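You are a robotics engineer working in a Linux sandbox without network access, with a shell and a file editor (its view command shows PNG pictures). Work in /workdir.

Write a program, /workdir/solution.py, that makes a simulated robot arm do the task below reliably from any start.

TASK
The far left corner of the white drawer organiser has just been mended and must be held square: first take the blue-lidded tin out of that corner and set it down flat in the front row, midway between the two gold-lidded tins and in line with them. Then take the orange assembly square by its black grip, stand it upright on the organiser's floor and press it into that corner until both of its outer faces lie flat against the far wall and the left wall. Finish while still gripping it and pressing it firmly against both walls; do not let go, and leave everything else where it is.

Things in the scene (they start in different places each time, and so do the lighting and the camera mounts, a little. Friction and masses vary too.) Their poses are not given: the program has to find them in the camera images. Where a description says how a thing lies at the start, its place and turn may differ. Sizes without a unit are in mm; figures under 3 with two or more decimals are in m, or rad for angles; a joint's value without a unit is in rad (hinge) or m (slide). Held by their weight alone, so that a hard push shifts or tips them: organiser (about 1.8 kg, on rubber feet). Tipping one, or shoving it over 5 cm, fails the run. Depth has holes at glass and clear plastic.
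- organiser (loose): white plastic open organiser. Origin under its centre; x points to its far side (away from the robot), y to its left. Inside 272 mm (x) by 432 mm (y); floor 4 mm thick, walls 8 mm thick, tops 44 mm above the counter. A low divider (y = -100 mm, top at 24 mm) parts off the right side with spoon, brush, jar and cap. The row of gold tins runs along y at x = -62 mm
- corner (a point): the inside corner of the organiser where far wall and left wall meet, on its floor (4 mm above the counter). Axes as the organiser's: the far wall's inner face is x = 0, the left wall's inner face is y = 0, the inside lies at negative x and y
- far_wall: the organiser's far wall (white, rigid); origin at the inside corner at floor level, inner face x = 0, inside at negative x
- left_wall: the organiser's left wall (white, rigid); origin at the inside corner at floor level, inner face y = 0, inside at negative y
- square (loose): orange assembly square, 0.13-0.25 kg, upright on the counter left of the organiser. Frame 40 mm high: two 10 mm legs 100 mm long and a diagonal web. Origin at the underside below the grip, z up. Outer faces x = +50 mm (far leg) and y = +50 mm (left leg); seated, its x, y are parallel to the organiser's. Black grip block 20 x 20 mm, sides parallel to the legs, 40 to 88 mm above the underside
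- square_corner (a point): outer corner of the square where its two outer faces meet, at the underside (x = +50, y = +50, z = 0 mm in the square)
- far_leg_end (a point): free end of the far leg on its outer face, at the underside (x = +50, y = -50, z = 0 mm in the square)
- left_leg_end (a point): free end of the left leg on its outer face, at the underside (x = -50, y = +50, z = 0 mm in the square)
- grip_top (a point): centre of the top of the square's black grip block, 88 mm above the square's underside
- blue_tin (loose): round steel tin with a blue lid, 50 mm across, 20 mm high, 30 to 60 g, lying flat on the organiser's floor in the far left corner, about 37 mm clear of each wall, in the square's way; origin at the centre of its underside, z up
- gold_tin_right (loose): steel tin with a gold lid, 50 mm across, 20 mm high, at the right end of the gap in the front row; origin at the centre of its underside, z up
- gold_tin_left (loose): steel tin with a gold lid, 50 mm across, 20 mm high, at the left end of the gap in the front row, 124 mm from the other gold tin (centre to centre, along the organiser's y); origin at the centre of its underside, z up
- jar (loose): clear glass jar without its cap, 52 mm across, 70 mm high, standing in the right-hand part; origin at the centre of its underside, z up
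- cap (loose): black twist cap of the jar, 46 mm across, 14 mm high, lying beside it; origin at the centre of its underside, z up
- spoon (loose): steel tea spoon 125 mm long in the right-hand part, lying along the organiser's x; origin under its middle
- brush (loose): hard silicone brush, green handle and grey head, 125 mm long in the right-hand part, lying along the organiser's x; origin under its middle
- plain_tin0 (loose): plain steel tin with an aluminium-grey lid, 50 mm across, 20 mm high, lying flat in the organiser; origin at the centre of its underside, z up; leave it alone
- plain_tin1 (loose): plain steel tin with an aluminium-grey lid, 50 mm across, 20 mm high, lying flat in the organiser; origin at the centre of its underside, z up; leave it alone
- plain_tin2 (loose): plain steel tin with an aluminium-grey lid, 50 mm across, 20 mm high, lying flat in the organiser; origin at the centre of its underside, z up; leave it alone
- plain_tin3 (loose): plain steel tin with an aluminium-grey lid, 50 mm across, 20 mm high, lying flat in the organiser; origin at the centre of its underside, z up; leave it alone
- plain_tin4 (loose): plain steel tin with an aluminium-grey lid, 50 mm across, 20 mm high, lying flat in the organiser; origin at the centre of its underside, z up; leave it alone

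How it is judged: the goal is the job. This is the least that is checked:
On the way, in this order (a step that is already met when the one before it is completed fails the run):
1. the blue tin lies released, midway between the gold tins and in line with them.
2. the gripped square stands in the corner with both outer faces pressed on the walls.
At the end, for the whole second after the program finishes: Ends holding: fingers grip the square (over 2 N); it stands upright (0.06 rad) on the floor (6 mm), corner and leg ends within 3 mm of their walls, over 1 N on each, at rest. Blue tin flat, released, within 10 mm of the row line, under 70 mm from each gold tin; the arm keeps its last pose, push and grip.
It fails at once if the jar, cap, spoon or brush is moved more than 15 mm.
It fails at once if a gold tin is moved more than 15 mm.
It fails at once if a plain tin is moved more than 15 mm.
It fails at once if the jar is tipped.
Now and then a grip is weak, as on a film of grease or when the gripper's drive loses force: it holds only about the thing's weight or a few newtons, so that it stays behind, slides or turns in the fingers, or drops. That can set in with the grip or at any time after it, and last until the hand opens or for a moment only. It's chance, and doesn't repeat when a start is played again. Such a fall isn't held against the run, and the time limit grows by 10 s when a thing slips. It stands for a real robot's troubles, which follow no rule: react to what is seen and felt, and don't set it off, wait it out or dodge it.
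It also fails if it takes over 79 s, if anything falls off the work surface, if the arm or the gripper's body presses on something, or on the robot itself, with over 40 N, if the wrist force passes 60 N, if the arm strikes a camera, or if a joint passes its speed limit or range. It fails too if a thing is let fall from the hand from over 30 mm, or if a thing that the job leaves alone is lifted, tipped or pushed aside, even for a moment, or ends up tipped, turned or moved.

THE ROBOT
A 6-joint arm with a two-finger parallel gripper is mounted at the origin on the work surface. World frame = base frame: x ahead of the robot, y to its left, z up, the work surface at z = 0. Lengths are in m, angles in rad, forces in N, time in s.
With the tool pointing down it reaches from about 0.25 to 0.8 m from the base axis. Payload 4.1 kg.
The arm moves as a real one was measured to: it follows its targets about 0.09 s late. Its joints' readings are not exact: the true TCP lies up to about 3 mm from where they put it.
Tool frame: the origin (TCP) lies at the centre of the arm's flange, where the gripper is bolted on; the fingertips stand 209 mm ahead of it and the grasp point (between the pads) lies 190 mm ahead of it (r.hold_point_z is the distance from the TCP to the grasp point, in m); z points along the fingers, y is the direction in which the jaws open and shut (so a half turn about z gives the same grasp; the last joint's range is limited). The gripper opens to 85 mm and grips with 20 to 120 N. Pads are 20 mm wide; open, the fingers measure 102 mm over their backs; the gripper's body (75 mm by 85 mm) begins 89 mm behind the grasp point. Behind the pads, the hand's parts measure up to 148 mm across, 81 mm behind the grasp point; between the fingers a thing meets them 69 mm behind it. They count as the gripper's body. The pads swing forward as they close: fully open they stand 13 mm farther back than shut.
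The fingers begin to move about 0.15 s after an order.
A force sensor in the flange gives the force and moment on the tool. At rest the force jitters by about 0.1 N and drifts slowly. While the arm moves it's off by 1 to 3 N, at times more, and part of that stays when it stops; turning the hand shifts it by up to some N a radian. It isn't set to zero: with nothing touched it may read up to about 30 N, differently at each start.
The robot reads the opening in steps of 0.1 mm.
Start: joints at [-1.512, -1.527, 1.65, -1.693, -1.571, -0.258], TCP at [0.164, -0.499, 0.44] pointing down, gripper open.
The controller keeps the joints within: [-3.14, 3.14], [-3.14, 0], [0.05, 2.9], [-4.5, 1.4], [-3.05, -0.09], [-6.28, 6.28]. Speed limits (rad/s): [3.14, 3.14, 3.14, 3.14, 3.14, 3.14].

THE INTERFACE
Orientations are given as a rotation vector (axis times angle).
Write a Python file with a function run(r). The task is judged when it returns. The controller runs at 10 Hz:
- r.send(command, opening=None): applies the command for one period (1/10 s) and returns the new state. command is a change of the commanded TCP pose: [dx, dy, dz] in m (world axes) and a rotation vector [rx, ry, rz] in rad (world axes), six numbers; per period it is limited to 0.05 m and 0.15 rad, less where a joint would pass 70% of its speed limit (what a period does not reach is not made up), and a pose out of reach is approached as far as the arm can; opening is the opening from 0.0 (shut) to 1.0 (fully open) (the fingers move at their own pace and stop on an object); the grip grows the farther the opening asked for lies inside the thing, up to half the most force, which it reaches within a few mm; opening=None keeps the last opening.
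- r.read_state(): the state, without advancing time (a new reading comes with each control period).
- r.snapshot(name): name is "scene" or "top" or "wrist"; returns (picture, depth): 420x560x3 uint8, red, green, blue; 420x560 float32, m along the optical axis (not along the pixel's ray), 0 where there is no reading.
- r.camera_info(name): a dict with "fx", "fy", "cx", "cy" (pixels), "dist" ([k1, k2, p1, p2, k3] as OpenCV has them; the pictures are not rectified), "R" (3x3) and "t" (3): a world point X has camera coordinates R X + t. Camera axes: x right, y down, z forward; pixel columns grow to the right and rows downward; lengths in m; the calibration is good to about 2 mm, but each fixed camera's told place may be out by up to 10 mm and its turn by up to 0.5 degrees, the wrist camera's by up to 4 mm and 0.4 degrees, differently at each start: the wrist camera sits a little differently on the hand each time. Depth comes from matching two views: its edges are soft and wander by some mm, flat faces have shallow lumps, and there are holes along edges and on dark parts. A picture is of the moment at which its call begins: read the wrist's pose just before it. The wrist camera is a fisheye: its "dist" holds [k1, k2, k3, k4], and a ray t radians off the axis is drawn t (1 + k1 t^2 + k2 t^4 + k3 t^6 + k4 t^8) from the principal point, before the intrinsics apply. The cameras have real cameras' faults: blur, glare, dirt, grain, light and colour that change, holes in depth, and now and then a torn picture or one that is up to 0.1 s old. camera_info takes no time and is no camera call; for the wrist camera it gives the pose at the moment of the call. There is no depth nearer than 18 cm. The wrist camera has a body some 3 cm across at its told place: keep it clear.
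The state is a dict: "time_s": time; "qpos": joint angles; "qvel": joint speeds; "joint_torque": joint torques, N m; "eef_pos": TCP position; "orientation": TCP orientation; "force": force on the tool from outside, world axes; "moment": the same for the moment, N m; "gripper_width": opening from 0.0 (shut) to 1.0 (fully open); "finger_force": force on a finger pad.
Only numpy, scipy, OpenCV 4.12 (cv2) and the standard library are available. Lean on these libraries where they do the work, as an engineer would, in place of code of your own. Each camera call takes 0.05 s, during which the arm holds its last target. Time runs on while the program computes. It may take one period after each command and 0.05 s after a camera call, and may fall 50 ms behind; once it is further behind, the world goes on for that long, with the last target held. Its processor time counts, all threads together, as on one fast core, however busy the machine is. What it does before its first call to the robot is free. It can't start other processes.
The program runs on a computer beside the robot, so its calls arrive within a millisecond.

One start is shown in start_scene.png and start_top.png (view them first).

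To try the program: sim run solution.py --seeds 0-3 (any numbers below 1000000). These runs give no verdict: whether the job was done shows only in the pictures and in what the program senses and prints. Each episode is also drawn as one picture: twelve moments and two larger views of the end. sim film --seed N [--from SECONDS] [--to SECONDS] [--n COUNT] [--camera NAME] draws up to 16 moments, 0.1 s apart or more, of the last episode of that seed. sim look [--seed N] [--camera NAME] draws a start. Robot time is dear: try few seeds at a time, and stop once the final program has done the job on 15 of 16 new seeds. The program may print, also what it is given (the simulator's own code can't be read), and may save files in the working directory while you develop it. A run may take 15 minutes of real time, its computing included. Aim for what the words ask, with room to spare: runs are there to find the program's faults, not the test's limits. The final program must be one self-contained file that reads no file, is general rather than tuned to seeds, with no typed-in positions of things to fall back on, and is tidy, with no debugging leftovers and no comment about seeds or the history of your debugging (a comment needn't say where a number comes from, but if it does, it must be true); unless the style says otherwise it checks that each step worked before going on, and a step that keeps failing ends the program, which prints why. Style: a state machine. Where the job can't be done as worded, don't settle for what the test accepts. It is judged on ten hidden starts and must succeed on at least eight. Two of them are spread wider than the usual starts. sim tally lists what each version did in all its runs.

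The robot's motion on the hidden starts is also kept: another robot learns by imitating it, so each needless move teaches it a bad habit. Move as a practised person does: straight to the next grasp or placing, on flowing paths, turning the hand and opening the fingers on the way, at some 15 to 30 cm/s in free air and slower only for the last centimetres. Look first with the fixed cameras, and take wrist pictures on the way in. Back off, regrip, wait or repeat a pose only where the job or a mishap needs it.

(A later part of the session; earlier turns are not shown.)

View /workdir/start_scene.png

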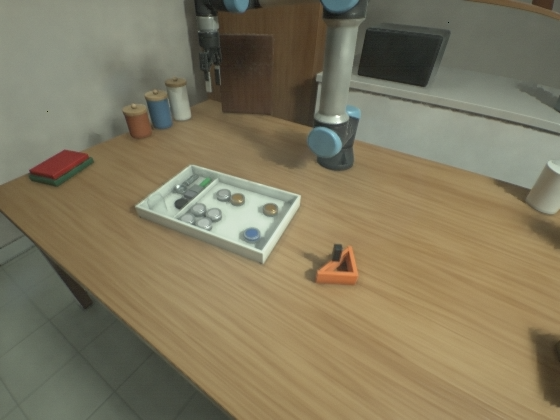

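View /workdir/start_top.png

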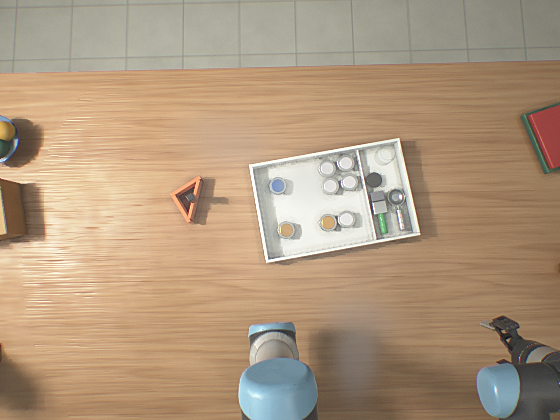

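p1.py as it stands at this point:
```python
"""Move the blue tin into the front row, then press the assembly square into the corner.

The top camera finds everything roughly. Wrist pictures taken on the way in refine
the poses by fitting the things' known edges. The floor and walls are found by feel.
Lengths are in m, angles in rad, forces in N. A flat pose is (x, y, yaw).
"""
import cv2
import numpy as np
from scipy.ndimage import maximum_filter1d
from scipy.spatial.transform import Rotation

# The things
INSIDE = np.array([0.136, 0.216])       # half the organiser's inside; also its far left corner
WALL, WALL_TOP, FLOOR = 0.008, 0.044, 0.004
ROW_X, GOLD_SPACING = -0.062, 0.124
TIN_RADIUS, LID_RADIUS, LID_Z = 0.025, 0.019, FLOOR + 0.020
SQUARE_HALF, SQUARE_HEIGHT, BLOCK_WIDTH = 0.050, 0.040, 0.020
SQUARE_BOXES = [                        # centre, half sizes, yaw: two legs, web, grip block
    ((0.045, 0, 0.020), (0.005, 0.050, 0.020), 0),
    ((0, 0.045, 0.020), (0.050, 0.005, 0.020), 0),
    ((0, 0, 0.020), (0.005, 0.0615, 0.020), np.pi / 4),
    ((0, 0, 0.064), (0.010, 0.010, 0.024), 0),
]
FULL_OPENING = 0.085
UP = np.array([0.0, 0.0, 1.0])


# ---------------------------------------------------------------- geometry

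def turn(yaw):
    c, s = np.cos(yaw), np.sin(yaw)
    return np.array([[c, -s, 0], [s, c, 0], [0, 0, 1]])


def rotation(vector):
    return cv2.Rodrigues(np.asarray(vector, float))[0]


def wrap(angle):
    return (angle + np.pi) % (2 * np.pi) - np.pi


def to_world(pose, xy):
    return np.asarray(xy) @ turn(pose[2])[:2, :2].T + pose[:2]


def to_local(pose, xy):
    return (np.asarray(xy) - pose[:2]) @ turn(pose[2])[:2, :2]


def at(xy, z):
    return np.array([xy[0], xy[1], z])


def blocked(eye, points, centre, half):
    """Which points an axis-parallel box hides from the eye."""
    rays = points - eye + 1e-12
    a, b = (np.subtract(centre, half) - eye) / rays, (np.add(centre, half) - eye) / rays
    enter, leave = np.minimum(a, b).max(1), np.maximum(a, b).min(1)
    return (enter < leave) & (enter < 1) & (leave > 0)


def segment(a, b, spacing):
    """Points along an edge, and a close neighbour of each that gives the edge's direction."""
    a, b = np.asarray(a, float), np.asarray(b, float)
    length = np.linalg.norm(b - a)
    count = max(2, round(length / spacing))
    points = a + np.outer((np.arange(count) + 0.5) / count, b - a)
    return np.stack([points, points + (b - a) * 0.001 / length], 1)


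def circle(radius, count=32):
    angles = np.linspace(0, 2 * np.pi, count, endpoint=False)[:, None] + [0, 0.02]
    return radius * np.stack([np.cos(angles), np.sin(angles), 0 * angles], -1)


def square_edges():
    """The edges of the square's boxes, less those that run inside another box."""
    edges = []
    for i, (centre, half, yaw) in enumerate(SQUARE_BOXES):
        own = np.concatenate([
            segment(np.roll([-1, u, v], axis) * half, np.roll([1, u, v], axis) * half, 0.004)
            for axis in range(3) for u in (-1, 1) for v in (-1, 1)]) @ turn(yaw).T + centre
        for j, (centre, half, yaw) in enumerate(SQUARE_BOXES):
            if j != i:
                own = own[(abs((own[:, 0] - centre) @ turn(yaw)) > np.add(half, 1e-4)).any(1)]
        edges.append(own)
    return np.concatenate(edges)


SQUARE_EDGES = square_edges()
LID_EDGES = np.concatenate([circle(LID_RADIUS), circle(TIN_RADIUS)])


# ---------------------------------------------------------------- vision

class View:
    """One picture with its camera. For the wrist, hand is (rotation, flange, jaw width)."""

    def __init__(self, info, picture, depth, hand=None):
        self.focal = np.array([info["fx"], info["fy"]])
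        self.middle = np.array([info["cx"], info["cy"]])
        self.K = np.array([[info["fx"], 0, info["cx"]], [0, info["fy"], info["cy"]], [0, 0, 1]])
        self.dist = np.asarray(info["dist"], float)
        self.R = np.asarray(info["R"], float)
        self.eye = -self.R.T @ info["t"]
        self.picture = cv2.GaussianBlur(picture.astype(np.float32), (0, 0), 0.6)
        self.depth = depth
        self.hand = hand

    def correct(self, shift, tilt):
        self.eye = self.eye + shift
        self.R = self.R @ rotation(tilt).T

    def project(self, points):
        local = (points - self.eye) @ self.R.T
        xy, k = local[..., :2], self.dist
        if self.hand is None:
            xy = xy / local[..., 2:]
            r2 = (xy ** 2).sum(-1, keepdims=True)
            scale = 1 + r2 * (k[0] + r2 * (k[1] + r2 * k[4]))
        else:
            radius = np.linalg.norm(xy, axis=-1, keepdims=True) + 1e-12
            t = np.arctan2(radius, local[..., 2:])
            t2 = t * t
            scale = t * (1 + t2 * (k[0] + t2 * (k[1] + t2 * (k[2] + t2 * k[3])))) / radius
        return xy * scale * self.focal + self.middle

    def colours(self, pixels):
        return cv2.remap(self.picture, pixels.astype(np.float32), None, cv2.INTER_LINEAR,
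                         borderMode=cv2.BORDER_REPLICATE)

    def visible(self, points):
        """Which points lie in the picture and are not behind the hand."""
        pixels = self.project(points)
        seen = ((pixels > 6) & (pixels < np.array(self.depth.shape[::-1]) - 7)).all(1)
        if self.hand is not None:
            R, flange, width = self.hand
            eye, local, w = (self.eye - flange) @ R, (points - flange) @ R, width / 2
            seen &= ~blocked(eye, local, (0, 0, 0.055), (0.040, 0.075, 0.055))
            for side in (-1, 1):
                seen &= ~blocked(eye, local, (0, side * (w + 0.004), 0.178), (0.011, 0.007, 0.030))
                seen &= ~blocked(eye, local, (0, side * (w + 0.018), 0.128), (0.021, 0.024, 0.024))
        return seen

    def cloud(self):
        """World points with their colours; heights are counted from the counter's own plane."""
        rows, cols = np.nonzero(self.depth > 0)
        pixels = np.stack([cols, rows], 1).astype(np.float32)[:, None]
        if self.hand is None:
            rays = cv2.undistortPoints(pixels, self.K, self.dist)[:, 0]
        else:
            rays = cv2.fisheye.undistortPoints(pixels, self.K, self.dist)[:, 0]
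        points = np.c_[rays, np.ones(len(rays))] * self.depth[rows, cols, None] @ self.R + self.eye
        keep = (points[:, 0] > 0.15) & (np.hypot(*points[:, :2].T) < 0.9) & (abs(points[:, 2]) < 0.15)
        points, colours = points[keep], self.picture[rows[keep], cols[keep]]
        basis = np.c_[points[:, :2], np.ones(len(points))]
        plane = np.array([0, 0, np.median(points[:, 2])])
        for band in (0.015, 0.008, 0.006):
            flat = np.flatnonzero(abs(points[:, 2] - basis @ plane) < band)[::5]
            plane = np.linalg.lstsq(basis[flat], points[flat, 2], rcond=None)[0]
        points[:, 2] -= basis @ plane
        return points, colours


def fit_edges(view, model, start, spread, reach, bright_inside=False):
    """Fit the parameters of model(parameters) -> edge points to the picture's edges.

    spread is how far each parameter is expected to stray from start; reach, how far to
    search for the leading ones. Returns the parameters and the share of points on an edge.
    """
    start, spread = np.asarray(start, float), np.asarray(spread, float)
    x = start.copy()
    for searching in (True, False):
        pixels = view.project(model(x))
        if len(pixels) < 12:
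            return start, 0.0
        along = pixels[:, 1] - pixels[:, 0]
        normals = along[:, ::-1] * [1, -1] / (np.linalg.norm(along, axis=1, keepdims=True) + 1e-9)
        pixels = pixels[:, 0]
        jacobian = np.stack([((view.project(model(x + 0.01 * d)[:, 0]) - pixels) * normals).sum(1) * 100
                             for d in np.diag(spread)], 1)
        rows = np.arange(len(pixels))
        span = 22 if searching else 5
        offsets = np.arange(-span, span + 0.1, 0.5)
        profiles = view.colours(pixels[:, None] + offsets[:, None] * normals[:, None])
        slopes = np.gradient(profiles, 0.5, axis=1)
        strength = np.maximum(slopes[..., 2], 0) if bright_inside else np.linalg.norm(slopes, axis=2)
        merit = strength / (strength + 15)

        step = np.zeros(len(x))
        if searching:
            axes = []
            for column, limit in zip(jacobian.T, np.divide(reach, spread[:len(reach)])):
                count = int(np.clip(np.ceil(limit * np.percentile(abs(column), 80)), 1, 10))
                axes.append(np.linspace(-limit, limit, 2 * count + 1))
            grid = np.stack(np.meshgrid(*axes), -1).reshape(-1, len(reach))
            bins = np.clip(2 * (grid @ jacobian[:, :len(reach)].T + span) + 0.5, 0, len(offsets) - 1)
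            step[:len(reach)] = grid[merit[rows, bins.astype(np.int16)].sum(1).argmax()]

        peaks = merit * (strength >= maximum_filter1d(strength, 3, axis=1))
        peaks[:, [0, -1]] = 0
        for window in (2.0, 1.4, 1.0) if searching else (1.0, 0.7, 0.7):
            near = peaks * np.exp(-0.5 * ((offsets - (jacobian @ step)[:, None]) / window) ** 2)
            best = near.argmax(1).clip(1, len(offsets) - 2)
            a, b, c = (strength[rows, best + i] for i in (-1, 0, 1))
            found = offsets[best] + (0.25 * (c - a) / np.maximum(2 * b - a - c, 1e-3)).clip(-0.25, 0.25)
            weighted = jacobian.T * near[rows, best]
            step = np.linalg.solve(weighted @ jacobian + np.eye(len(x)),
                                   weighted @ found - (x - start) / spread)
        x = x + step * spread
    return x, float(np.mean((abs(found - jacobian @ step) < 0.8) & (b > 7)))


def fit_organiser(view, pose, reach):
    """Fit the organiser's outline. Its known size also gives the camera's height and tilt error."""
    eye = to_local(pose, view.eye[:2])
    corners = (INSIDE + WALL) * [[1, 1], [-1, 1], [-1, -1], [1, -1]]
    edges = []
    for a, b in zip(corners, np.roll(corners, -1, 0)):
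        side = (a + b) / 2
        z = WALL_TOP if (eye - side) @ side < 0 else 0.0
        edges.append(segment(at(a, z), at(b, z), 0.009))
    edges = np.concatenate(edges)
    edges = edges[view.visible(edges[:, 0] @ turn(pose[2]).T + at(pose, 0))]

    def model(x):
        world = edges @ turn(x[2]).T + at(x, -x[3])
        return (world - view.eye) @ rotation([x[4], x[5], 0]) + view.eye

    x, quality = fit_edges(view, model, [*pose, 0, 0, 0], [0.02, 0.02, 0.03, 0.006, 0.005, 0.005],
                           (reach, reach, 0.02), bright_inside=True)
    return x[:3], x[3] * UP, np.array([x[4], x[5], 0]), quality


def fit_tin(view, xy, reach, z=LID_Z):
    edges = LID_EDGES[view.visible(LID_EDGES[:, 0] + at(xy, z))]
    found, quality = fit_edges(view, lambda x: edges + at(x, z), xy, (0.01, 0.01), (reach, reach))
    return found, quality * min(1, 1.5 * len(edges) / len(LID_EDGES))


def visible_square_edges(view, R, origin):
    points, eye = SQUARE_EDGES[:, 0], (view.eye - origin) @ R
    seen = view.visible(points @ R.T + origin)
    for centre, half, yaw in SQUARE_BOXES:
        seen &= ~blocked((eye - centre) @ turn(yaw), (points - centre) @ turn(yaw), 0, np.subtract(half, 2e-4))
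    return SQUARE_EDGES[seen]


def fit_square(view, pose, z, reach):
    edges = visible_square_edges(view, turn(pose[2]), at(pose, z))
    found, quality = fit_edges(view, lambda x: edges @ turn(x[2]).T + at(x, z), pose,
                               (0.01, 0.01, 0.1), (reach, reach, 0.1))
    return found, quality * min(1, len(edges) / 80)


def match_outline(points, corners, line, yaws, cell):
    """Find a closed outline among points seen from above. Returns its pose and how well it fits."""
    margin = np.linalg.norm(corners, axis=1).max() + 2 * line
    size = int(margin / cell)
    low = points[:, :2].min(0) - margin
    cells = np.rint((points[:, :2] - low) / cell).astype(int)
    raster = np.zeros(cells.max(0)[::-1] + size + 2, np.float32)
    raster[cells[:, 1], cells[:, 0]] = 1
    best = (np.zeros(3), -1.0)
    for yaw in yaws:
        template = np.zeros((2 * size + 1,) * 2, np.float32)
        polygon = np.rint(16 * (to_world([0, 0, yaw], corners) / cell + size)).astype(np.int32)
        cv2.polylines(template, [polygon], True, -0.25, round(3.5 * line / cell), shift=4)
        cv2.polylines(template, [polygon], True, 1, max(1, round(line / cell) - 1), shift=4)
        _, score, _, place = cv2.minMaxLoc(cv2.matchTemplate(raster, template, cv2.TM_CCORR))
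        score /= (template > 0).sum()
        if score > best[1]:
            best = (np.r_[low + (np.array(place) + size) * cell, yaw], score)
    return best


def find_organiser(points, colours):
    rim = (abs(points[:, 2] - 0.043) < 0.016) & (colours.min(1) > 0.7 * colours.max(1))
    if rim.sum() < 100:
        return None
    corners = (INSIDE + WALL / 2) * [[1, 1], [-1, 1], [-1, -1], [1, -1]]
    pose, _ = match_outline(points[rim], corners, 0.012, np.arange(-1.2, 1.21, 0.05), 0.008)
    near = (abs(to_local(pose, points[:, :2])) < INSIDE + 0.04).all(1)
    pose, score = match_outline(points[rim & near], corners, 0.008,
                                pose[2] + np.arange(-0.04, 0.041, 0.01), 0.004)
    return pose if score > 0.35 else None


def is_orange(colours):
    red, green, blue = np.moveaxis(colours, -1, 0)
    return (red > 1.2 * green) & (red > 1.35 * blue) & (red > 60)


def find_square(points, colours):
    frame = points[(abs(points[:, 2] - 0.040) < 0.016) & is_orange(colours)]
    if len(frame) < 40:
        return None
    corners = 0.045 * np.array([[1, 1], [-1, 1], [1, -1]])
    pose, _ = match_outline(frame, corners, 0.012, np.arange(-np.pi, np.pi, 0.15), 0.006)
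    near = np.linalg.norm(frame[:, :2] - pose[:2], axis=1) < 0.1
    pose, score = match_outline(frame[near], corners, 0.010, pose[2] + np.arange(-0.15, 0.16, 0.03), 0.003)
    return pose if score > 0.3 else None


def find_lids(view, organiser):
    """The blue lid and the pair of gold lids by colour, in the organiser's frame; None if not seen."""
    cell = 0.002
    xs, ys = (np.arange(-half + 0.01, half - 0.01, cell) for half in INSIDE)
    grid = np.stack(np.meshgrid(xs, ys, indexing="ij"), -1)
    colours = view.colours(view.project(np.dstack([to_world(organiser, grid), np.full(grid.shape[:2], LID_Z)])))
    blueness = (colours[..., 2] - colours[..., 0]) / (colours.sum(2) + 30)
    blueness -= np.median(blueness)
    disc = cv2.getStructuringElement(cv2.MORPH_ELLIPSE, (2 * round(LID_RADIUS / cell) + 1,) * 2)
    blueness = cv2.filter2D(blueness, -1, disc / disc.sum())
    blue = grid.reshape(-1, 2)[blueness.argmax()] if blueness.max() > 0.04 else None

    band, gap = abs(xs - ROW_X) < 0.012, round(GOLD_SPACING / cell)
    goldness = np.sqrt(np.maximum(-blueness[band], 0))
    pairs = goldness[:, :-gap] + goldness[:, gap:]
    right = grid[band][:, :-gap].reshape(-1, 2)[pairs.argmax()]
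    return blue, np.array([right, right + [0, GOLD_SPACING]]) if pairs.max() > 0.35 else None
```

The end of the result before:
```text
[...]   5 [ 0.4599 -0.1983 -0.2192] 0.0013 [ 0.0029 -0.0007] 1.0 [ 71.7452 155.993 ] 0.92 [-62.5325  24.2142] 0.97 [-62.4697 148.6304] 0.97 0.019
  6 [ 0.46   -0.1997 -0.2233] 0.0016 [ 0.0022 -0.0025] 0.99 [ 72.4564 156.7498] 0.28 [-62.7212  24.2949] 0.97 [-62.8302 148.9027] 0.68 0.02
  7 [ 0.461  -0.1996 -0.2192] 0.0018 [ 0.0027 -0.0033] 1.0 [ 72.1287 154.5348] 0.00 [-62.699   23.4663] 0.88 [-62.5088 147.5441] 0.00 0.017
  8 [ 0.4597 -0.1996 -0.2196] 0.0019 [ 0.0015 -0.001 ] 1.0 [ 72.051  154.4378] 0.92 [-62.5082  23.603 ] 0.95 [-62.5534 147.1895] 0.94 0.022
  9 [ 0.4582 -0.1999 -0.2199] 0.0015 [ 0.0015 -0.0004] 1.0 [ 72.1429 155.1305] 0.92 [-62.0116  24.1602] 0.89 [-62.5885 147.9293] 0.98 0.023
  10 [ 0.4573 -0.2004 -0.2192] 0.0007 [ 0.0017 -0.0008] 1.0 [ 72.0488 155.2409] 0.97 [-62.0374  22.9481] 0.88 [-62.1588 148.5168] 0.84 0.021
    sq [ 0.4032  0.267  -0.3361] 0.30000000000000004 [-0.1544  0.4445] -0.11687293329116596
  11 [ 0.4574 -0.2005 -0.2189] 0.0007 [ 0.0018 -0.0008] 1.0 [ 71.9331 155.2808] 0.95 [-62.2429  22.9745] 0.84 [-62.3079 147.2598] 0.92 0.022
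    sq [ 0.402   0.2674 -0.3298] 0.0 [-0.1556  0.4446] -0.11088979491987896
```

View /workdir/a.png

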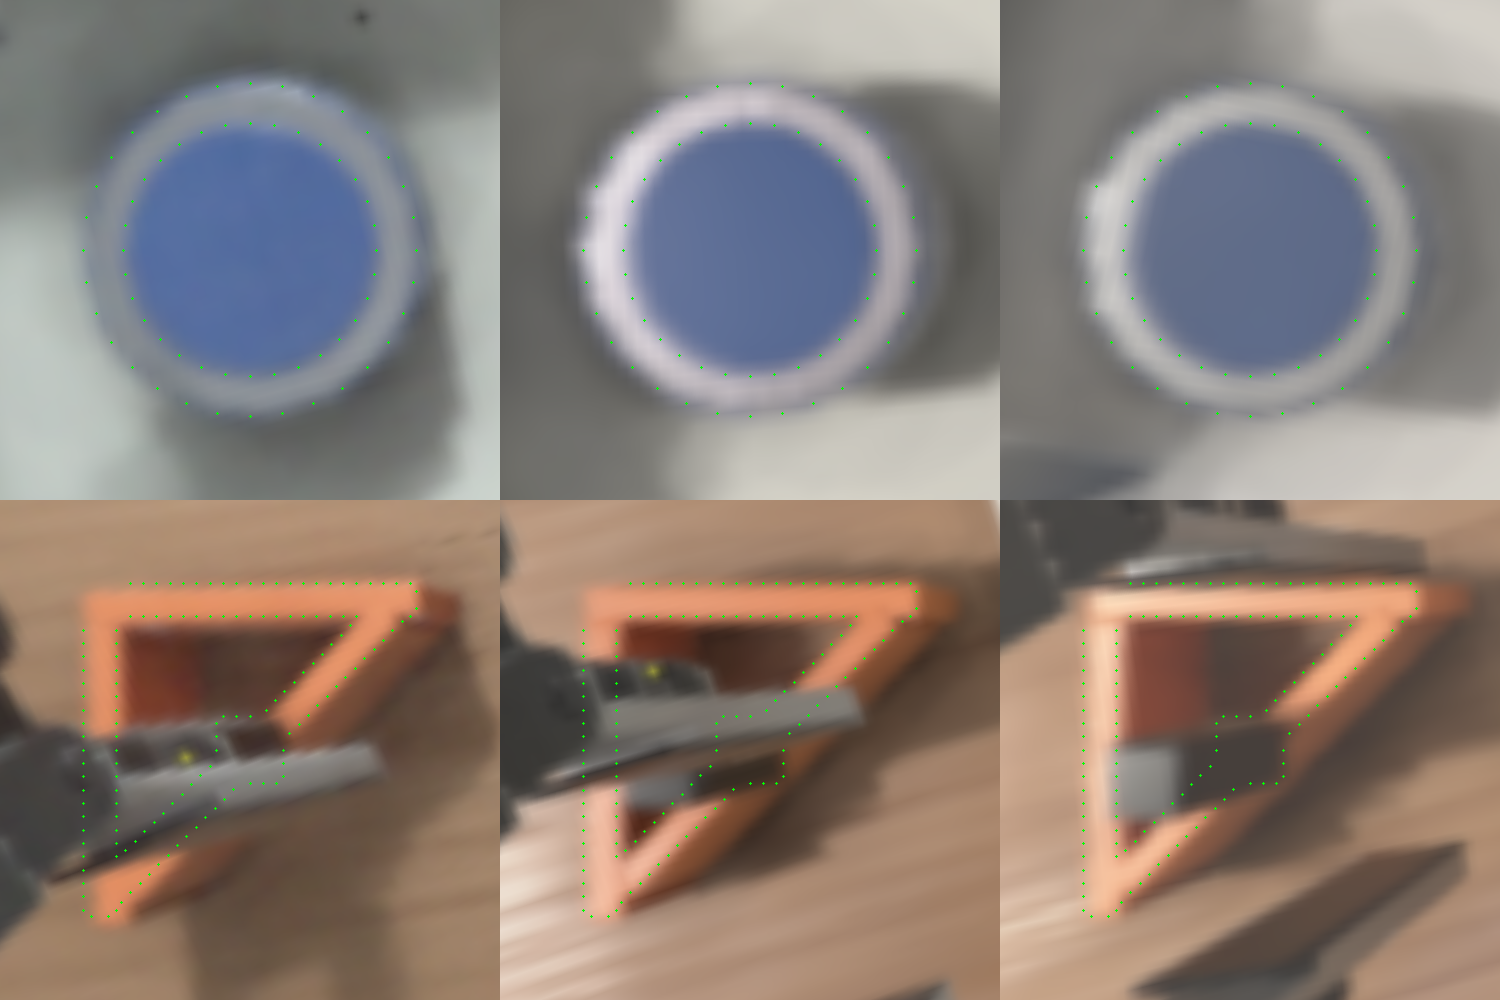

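```bash
cd /workdir; python3 - <<'E'
s=open('p1.py').read()
s=s.replace("(0.005, 0.0615, 0.020)","(0.004, 0.0625, 0.020)")
a=s.index("    def project(self, points):");b=s.index("    def colours(")
s=s[:a]+'''    def lens(self, angle):
        """How far from the principal point a ray this far off the axis is drawn."""
        k = self.dist
        if self.hand is None:
            return np.tan(angle) * np.polyval([k[4], k[1], k[0], 1], np.tan(angle) ** 2)
        return angle * np.polyval([k[3], k[2], k[1], k[0], 1], angle ** 2)

    def project(self, points):
        local = (points - self.eye) @ self.R.T
        radius = np.hypot(local[..., :1], local[..., 1:2]) + 1e-12
        return local[..., :2] / radius * self.lens(np.arctan2(radius, local[..., 2:])) * self.focal + self.middle

'''+s[b:]
a=s.index("        pixels = np.stack([cols, rows]");b=s.index("        keep = (points")
s=s[:a]+'''        x, y = (cols - self.middle[0]) / self.focal[0], (rows - self.middle[1]) / self.focal[1]
        radius, angles = np.hypot(x, y) + 1e-9, np.linspace(0, 1.3, 260)
        depth = self.depth[rows, cols]
        scale = depth * np.interp(radius, self.lens(angles), np.tan(angles)) / radius
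        points = cv2.transform(np.stack([x * scale, y * scale, depth], 1)[:, None], np.c_[self.R.T, self.eye])[:, 0]
'''+s[b:]
s=s.replace('''        self.K = np.array([[info["fx"], 0, info["cx"]], [0, info["fy"], info["cy"]], [0, 0, 1]])\n''','')
s=s.replace('''        basis = np.c_[points[:, :2], np.ones(len(points))]
        plane = np.array([0, 0, np.median(points[:, 2])])
''','''        basis, heights = np.c_[points[::20, :2], np.ones(len(points[::20]))], points[::20, 2]
        plane = np.array([0, 0, np.median(heights)])
''').replace('''            flat = np.flatnonzero(abs(points[:, 2] - basis @ plane) < band)[::5]
            plane = np.linalg.lstsq(basis[flat], points[flat, 2], rcond=None)[0]
        points[:, 2] -= basis @ plane
''','''            flat = abs(heights - basis @ plane) < band
            plane = np.linalg.lstsq(basis[flat], heights[flat], rcond=None)[0]
        points[:, 2] -= plane[0] * points[:, 0] + plane[1] * points[:, 1] + plane[2]
''')
open('p1.py','w').write(s)
E
cat > p2.py <<'E'


# ---------------------------------------------------------------- motion

PERIOD = 0.1
FAST, ACCELERATION, TURN_RATE = 0.28, 0.6, 1.1


def plan(start, legs, turn_by, turning):
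    """Sample a path once a period. Returns the points and the share of the turn made at each.

    legs are (end point, speed limit, how widely the corner at the end is rounded);
    the hand turns between the two shares of the path's length given in turning.
    """
    knots = [start] + [leg[0] for leg in legs]
    points, limits = [start[None]], [[0.0]]
    for i, (corner, speed, rounding) in enumerate(legs):
        here, u = points[-1][-1], np.linspace(0, 1, 81)[1:, None]
        if rounding and i + 1 < len(legs):
            back, ahead = here - corner, knots[i + 2] - corner
            a = corner + back * min(1, rounding / (np.linalg.norm(back) + 1e-9))
            b = corner + ahead * min(0.5 if legs[i + 1][2] else 1, rounding / (np.linalg.norm(ahead) + 1e-9))
            points += [here + u * (a - here), (1 - u) ** 2 * a + 2 * u * (1 - u) * corner + u ** 2 * b]
            limits.append(np.full(160, speed))
        else:
            points.append(here + u * (corner - here))
            limits.append(np.full(80, speed))
    points, limits = np.concatenate(points), np.concatenate(limits)
    keep = np.r_[True, np.linalg.norm(np.diff(points, axis=0), axis=1) > 1e-7]
    points, limits = points[keep], limits[keep]
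    if len(points) < 3:
        count = int(abs(turn_by) / TURN_RATE / PERIOD) + 1
        return np.tile(knots[-1], (count, 1)), np.arange(1, count + 1) / count
    steps = np.diff(points, axis=0)
    lengths = np.linalg.norm(steps, axis=1)
    along = np.r_[0, np.cumsum(lengths)]
    u = np.clip((along / along[-1] - turning[0]) / (turning[1] - turning[0]), 0, 1)
    turned = u * u * (3 - 2 * u)
    bend = np.linalg.norm(np.diff(steps / lengths[:, None], axis=0), axis=1) * 2 / (lengths[1:] + lengths[:-1])
    speeds = np.minimum(limits, np.r_[0, np.sqrt(ACCELERATION / (bend + 1e-6)), 0])
    speeds[1:] = np.minimum(speeds[1:], TURN_RATE * lengths / (abs(turn_by) * np.diff(turned) + 1e-9))
    gain = 2 * ACCELERATION * along
    squared = np.minimum.accumulate(speeds ** 2 - gain) + gain
    speeds = np.sqrt(np.maximum(np.minimum.accumulate((squared + gain)[::-1])[::-1] - gain, 1e-10))
    times = np.r_[0, np.cumsum(2 * lengths / (speeds[1:] + speeds[:-1]))]
    ticks = np.linspace(0, times[-1], int(times[-1] / PERIOD) + 2)[1:]
    return np.stack([np.interp(ticks, times, c) for c in points.T], 1), np.interp(ticks, times, turned)


class Arm:
    """Commands the grasp point and the heading of the jaws, with the fingers pointing down."""

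    def __init__(self, r):
        self.r = r
        self.state = r.read_state()
        self.R = rotation(self.state["orientation"])
        self.point = self.grasp_point
        self.yaw = np.arctan2(-self.R[1, 1], -self.R[0, 1])
        self.opening = None
        self.goal = np.r_[self.point, self.yaw]

    @property
    def grasp_point(self):
        return self.state["eef_pos"] + rotation(self.state["orientation"])[:, 2] * self.r.hold_point_z

    @property
    def width(self):
        return self.state["gripper_width"] * FULL_OPENING

    def jaws(self, width):
        """Ask for this opening with the next command."""
        self.opening = width / FULL_OPENING

    def step(self, point=None, yaw=None):
        """Command one period; what is not given is held."""
        point = self.point if point is None else point
        yaw = self.yaw if yaw is None else yaw
        R = turn(yaw - np.pi / 2) * [1, -1, -1]
        move = point - self.point - (R[:, 2] - self.R[:, 2]) * self.r.hold_point_z
        self.state = self.r.send(np.r_[move, Rotation.from_matrix(R @ self.R.T).as_rotvec()], self.opening)
        self.point, self.yaw, self.R = point, yaw, R

    def follow(self, legs, yaw=None, turning=(0.0, 0.8)):
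        """Follow a path, yielding the periods left after each. Changes to self.goal are blended in."""
        first_yaw, yaw = self.yaw, self.yaw if yaw is None else yaw
        points, turned = plan(self.point, legs, yaw - first_yaw, turning)
        path = np.c_[points, first_yaw + turned * (yaw - first_yaw)]
        self.goal = path[-1].copy()
        shift, limit = np.zeros(4), np.array([0.006, 0.006, 0.006, 0.04])
        for i, pose in enumerate(path):
            left = len(path) - 1 - i
            shift += np.clip((self.goal - path[-1] - shift) * (0.5 if left else 1), -limit, limit)
            self.step(pose[:3] + shift[:3], pose[3] + shift[3])
            yield left

    def go(self, legs, yaw=None, turning=(0.0, 0.8)):
        for _ in self.follow(legs, yaw, turning):
            pass
E
cat > p3.py <<'E'


def run(r):
    import pickle, os
    cv2.setNumThreads(1)
    np.set_printoptions(precision=4,suppress=True,linewidth=200)
    arm=Arm(r); mount=[np.zeros(3),np.zeros(3)]
    def look():
        s=r.read_state();R=rotation(s['orientation'])
        v=View(r.camera_info('wrist'),*r.snapshot('wrist'),(R,s['eef_pos'],s['gripper_width']*.085));v.correct(R@mount[0],R@mount[1]);return v
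    v=View(r.camera_info('top'),*r.snapshot('top'));P,C=v.cloud();o=find_organiser(P,C);sq=find_square(P,C)
    o,sh,ti,q=fit_organiser(v,o,.008);v.correct(sh,ti);b,go=find_lids(v,o);otop=o.copy()
    b,*go=[to_local(o,fit_tin(v,to_world(o,p),.003)[0]) for p in (b,*go)]
    sq,q=fit_square(v,sq,0,.012);sq=np.r_[to_local(o,sq[:2]),sq[2]-o[2]]
    t=to_world(o,b);arm.jaws(.07)
    for left in arm.follow([(at(t,.16),FAST,.10),(at(t,.05),.12,0),(at(t,.025),.06,0)],o[2]):
        if np.linalg.norm(arm.point[:2]-arm.goal[:2])<.05 and arm.point[2]>.06 and left%2:
            v=look();o,sh,ti,q=fit_organiser(v,o,.022);v.correct(sh,ti);t,q2=fit_tin(v,to_world(o,b),.004);arm.goal[:2]=t;arm.goal[3]=o[2];print(arm.point,o,t,q,q2)
    arm.jaws(.04)
    for i in range(8): arm.step()
    v=look();o,sh,ti,q=fit_organiser(v,o,.005);v.correct(sh,ti);t,q2=fit_tin(v,arm.point[:2],.006)
    off=t-arm.grasp_point[:2];ot=at(off,0)@arm.R;print('held',o,o[2]-otop[2],sh,ti,q,ot,q2)
    mount[0]+=sh@arm.R-[0,ot[1],0];mount[1]+=ti@arm.R;o[:2]-=arm.R[:2,1]*ot[1];off-=arm.R[:2,1]*ot[1]
    gap=np.mean(go,0);g=to_world(o,gap)-off;via=to_world(o,gap+[.06,0])
    arm.go([(at(arm.point,.05),.15,.02),(at(via,.05),.2,.05),(at(g,.05),.2,.018),(at(g,.029),.06,0),(at(g,.027),.01,0)])
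    for i in range(6): arm.step(arm.point-.0005*UP)
    for i in range(3): arm.step()
    arm.jaws(.07)
    for i in range(4): arm.step()
    s=np.r_[to_world(o,sq[:2]),sq[2]+o[2]]
    for left in arm.follow([(at(arm.point,.15),FAST,.07),(at(s,.17),FAST,.06),(at(s,.09),.1,0),(at(s,.065),.06,0)],s[2],(.1,.75)):
        if np.linalg.norm(arm.point[:2]-arm.goal[:2])<.05 and left%2:
            v=look();s2,q=fit_square(v,s,0,.006);print('sq',arm.point,s2,q)
            if q>.5: s=s2;arm.goal[:2]=s[:2];arm.goal[3]=s[2]
    arm.jaws(.01)
    for i in range(10): arm.step()
    v=look();s2,q=fit_square(v,s,0,.004);print('sq held',at(s2[:2]-arm.point[:2],0)@arm.R,s2[2]-arm.yaw,q)
    g=to_world(o,INSIDE-.05-.005)
    for left in arm.follow([(at(arm.point,.135),.2,.03),(at(g,.135),FAST,.02),(at(g,.075),.08,0),(at(g,.072),.01,0)],o[2],(.1,.75)):
        if left%4==0:
            v=look();s2,q=fit_square(v,np.r_[arm.grasp_point[:2],arm.yaw],arm.grasp_point[2]-.065,.004);o2=fit_organiser(v,o,.005)
            print('carry',arm.point,at(s2[:2]-arm.grasp_point[:2],0)@arm.R,s2[2]-arm.yaw,q,o2[0],o2[3])
    arm.step();arm.step();f0=arm.state['force']
    while arm.state['force'][2]-f0[2]<6 and arm.point[2]>.062: arm.step(arm.point-.0004*UP)
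    for i in range(4): arm.step()
    for i in range(5): arm.step(arm.point+.0003*UP)
    for ax in (0,1):
        d=turn(o[2])[:,ax]
        for i in range(30):
            if (arm.state['force']-f0)@d<-4: break
            arm.step(arm.point+.0003*d)
        for i in range(5): arm.step()
    for i in range(10): arm.step()
    look()
    r.meta=dict(o=o)
E
cat > rec.py <<'E'


_run=run
class _Rec:
    def __init__(s,r): s.r=r;s.hold_point_z=r.hold_point_z;s.log=[];s.pics=[];s.meta={}
    def send(s,c,o=None):
        st=s.r.send(c,o);s.log.append((np.array(c),o,st));return st
    def read_state(s): return s.r.read_state()
    def camera_info(s,n): return s.r.camera_info(n)
    def snapshot(s,n):
        ci,st=s.r.camera_info(n),s.r.read_state();p=s.r.snapshot(n);s.pics.append((n,ci,st,*p));return p
def run(r):
    import pickle,os,time
    q=_Rec(r);s0=r.read_state()
    try: _run(q)
    finally:
        f=f'/workdir/d/r{time.time_ns()%10**13//1000}.pkl'
        pickle.dump(dict(s0=s0,log=q.log,pics=q.pics,meta=q.meta),open(f,'wb'));print(f)
E
cat > lg.py <<'E'
import pickle,sys,numpy as np
from p1 import *
np.set_printoptions(precision=2,suppress=True,linewidth=200,floatmode='fixed')
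g=pickle.load(open(sys.argv[1],'rb'));t0,t1=float(sys.argv[2]),float(sys.argv[3])
p=g['s0']['eef_pos'].copy();R=rotation(g['log'][-1][2]['orientation']);T=turn(np.arctan2(-R[1,1],-R[0,1]));f0=None
for c,o,s in g['log']:
    p+=c[:3]
    if t0<=s['time_s']<=t1:
        if f0 is None: f0=s['force'];m0=s['moment'];p0=p.copy()
        print(f"{s['time_s']:.2f} z{(p[2]-.1897)*1e3:.1f}",(p-p0)@T*1e3,(s['eef_pos']-p)@T*1e3,(s['force']-f0)@T,(s['moment']-m0)@T*10,f"{s['gripper_width']*85:.1f} {s['finger_force']:.1f}")
E
cat p1.py p2.py p3.py rec.py > dev.py; sim run dev.py --seeds 1-2
```

```text
seed 1: stopped at 14.69 s: the force at the wrist passed 60 N (14.69 s, 0.34 s of it while the program computed)
  peaks (forces smoothed over 0.04 s; joint_speed as a share of its limit): {'wrist_N': 67.57, 'joint_speed': 0.38}
  printed:
    [0.5038 0.1744 0.1543] [0.5003 0.0491 0.217 ] [0.5404 0.2107] 1.0 0.9565217391304348
    [0.529  0.1992 0.1224] [0.4956 0.0391 0.2179] [0.5355 0.2011] 1.0 0.96875
    [0.535  0.2029 0.0785] [0.4872 0.0636 0.2147] [0.5266 0.2315] 0.6033057851239669 0.28125
    held [0.4916 0.0545 0.2142] -0.011044473757490986 [0.     0.     0.0013] [0.0014 0.0004 0.    ] 0.9746835443037974 [-0.0077  0.0044  0.    ] 0.234375
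    sq [0.51   0.3919 0.1623] [ 0.5248  0.4103 -0.1449] 0.6201550387596899
    sq [0.5214 0.4067 0.1417] [ 0.5243  0.4078 -0.1487] 0.5348837209302325
    sq [0.5241 0.4089 0.1112] [ 0.5224  0.3997 -0.1537] 0.7095238095238096
    sq [0.5228 0.402  0.0918] [ 0.5221  0.3993 -0.1456] 0.8138297872340425
    sq [0.5223 0.4    0.0797] [ 0.5221  0.3996 -0.1517] 0.8116883116883117
    sq [0.5221 0.3997 0.0679] [ 0.522   0.3997 -0.1551] 0.7841726618705036
    sq held [-0.0009 -0.0071  0.    ] 0.040556017403583666 0.4954128440366973
    carry [0.5221 0.3995 0.1103] [-0.0006 -0.0084  0.    ] -0.0065366976359020335 0.7850467289719626 [0.4948 0.0619 0.2167] 0.6274509803921569
    carry [0.5271 0.3545 0.135 ] [ 0.0002 -0.009   0.    ] -0.035642821938225815 0.8952380952380953 [0.4957 0.0622 0.2202] 0.6837606837606838
    carry [0.538  0.2557 0.135 ] [-0.0038 -0.0046  0.    ] -0.020556417393836734 0.5377358490566038 [0.4988 0.0553 0.2348] 0.575
    carry [0.5408 0.23   0.1103] [-0.0004 -0.0087  0.    ] 0.006083066875239906 0.8598130841121495 [0.4994 0.039  0.2145] 0.952
    /workdir/d/r8580901148.pkl
seed 2: ran (25.41 s, 0.16 s of it while the program computed)
  peaks (forces smoothed over 0.04 s; joint_speed as a share of its limit): {'wrist_N': 38.23, 'joint_speed': 0.31}
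  printed:
    [ 0.5416 -0.094   0.1551] [ 0.4607 -0.1971 -0.2173] [ 0.5645 -0.0628] 1.0 0.75
    [ 0.5573 -0.0722  0.1214] [ 0.4603 -0.1972 -0.2183] [ 0.5637 -0.063 ] 0.9833333333333333 0.921875
    [ 0.5637 -0.0635  0.0775] [ 0.4602 -0.1975 -0.2185] [ 0.564  -0.0626] 1.0 0.875
    held [ 0.4597 -0.1987 -0.2191] -0.013359485991324666 [0.     0.     0.0013] [ 0.0039 -0.0007  0.    ] 1.0 [-0.0013 -0.0009  0.    ] 0.5859375
    sq [0.4046 0.2398 0.1631] [ 0.4022  0.2678 -0.3406] 0.9025974025974026
    sq [0.4028 0.2616 0.1427] [ 0.4012  0.268  -0.3386] 0.8577981651376146
    sq [0.4015 0.268  0.1117] [ 0.4012  0.268  -0.3375] 0.8530805687203792
    sq [0.4013 0.268  0.0921] [ 0.4012  0.2679 -0.3357] 0.850828729281768
    sq [0.4012 0.268  0.0798] [ 0.4009  0.268  -0.3312] 0.86
    sq [0.401 0.268 0.068] [ 0.4007  0.2684 -0.3322] 0.7697841726618705
    sq held [0.0003 0.     0.    ] -0.007657618925669463 0.7962962962962963
    carry [0.4008 0.2683 0.1085] [0.0007 0.0003 0.    ] -0.0028959598017838095 0.839622641509434 [ 0.457  -0.1998 -0.2166] 1.0
    carry [0.4197 0.2323 0.135 ] [0.0004 0.0002 0.    ] -0.012458336757689592 0.8867924528301887 [ 0.4572 -0.2001 -0.2171] 1.0
    carry [0.4686 0.1393 0.135 ] [0.0005 0.0002 0.    ] -0.019484981302377413 0.8952380952380953 [ 0.4589 -0.2    -0.2142] 1.0
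    carry [0.5192 0.0432 0.135 ] [0.0006 0.0002 0.    ] -0.014197572265561481 0.8952380952380953 [ 0.4595 -0.1985 -0.2149] 1.0
    carry [ 0.5633 -0.0407  0.135 ] [0.0008 0.0003 0.    ] -0.003657753702947797 0.9150943396226415 [ 0.4594 -0.1969 -0.2162] 0.9746835443037974
    carry [ 0.5729 -0.059   0.1086] [0.0006 0.0004 0.    ] -0.006583160373857561 0.9056603773584906 [ 0.4594 -0.1974 -0.2184] 0.9838709677419355
    carry [ 0.5729 -0.059   0.0779] [0.0005 0.0005 0.    ] -0.0038141789658655556 0.8962264150943396 [ 0.4592 -0.197  -0.2192] 1.0
    carry [ 0.5729 -0.059   0.072 ] [0.0005 0.0004 0.    ] -0.005474136931692658 0.8584905660377359 [ 0.4592 -0.1977 -0.2191] 1.0
    /workdir/d/r8596234827.pkl
seed 1 drawn, picture: /workdir/pics/film_7_1.png
seed 2 drawn, picture: /workdir/pics/film_7_2.png
2 run
```

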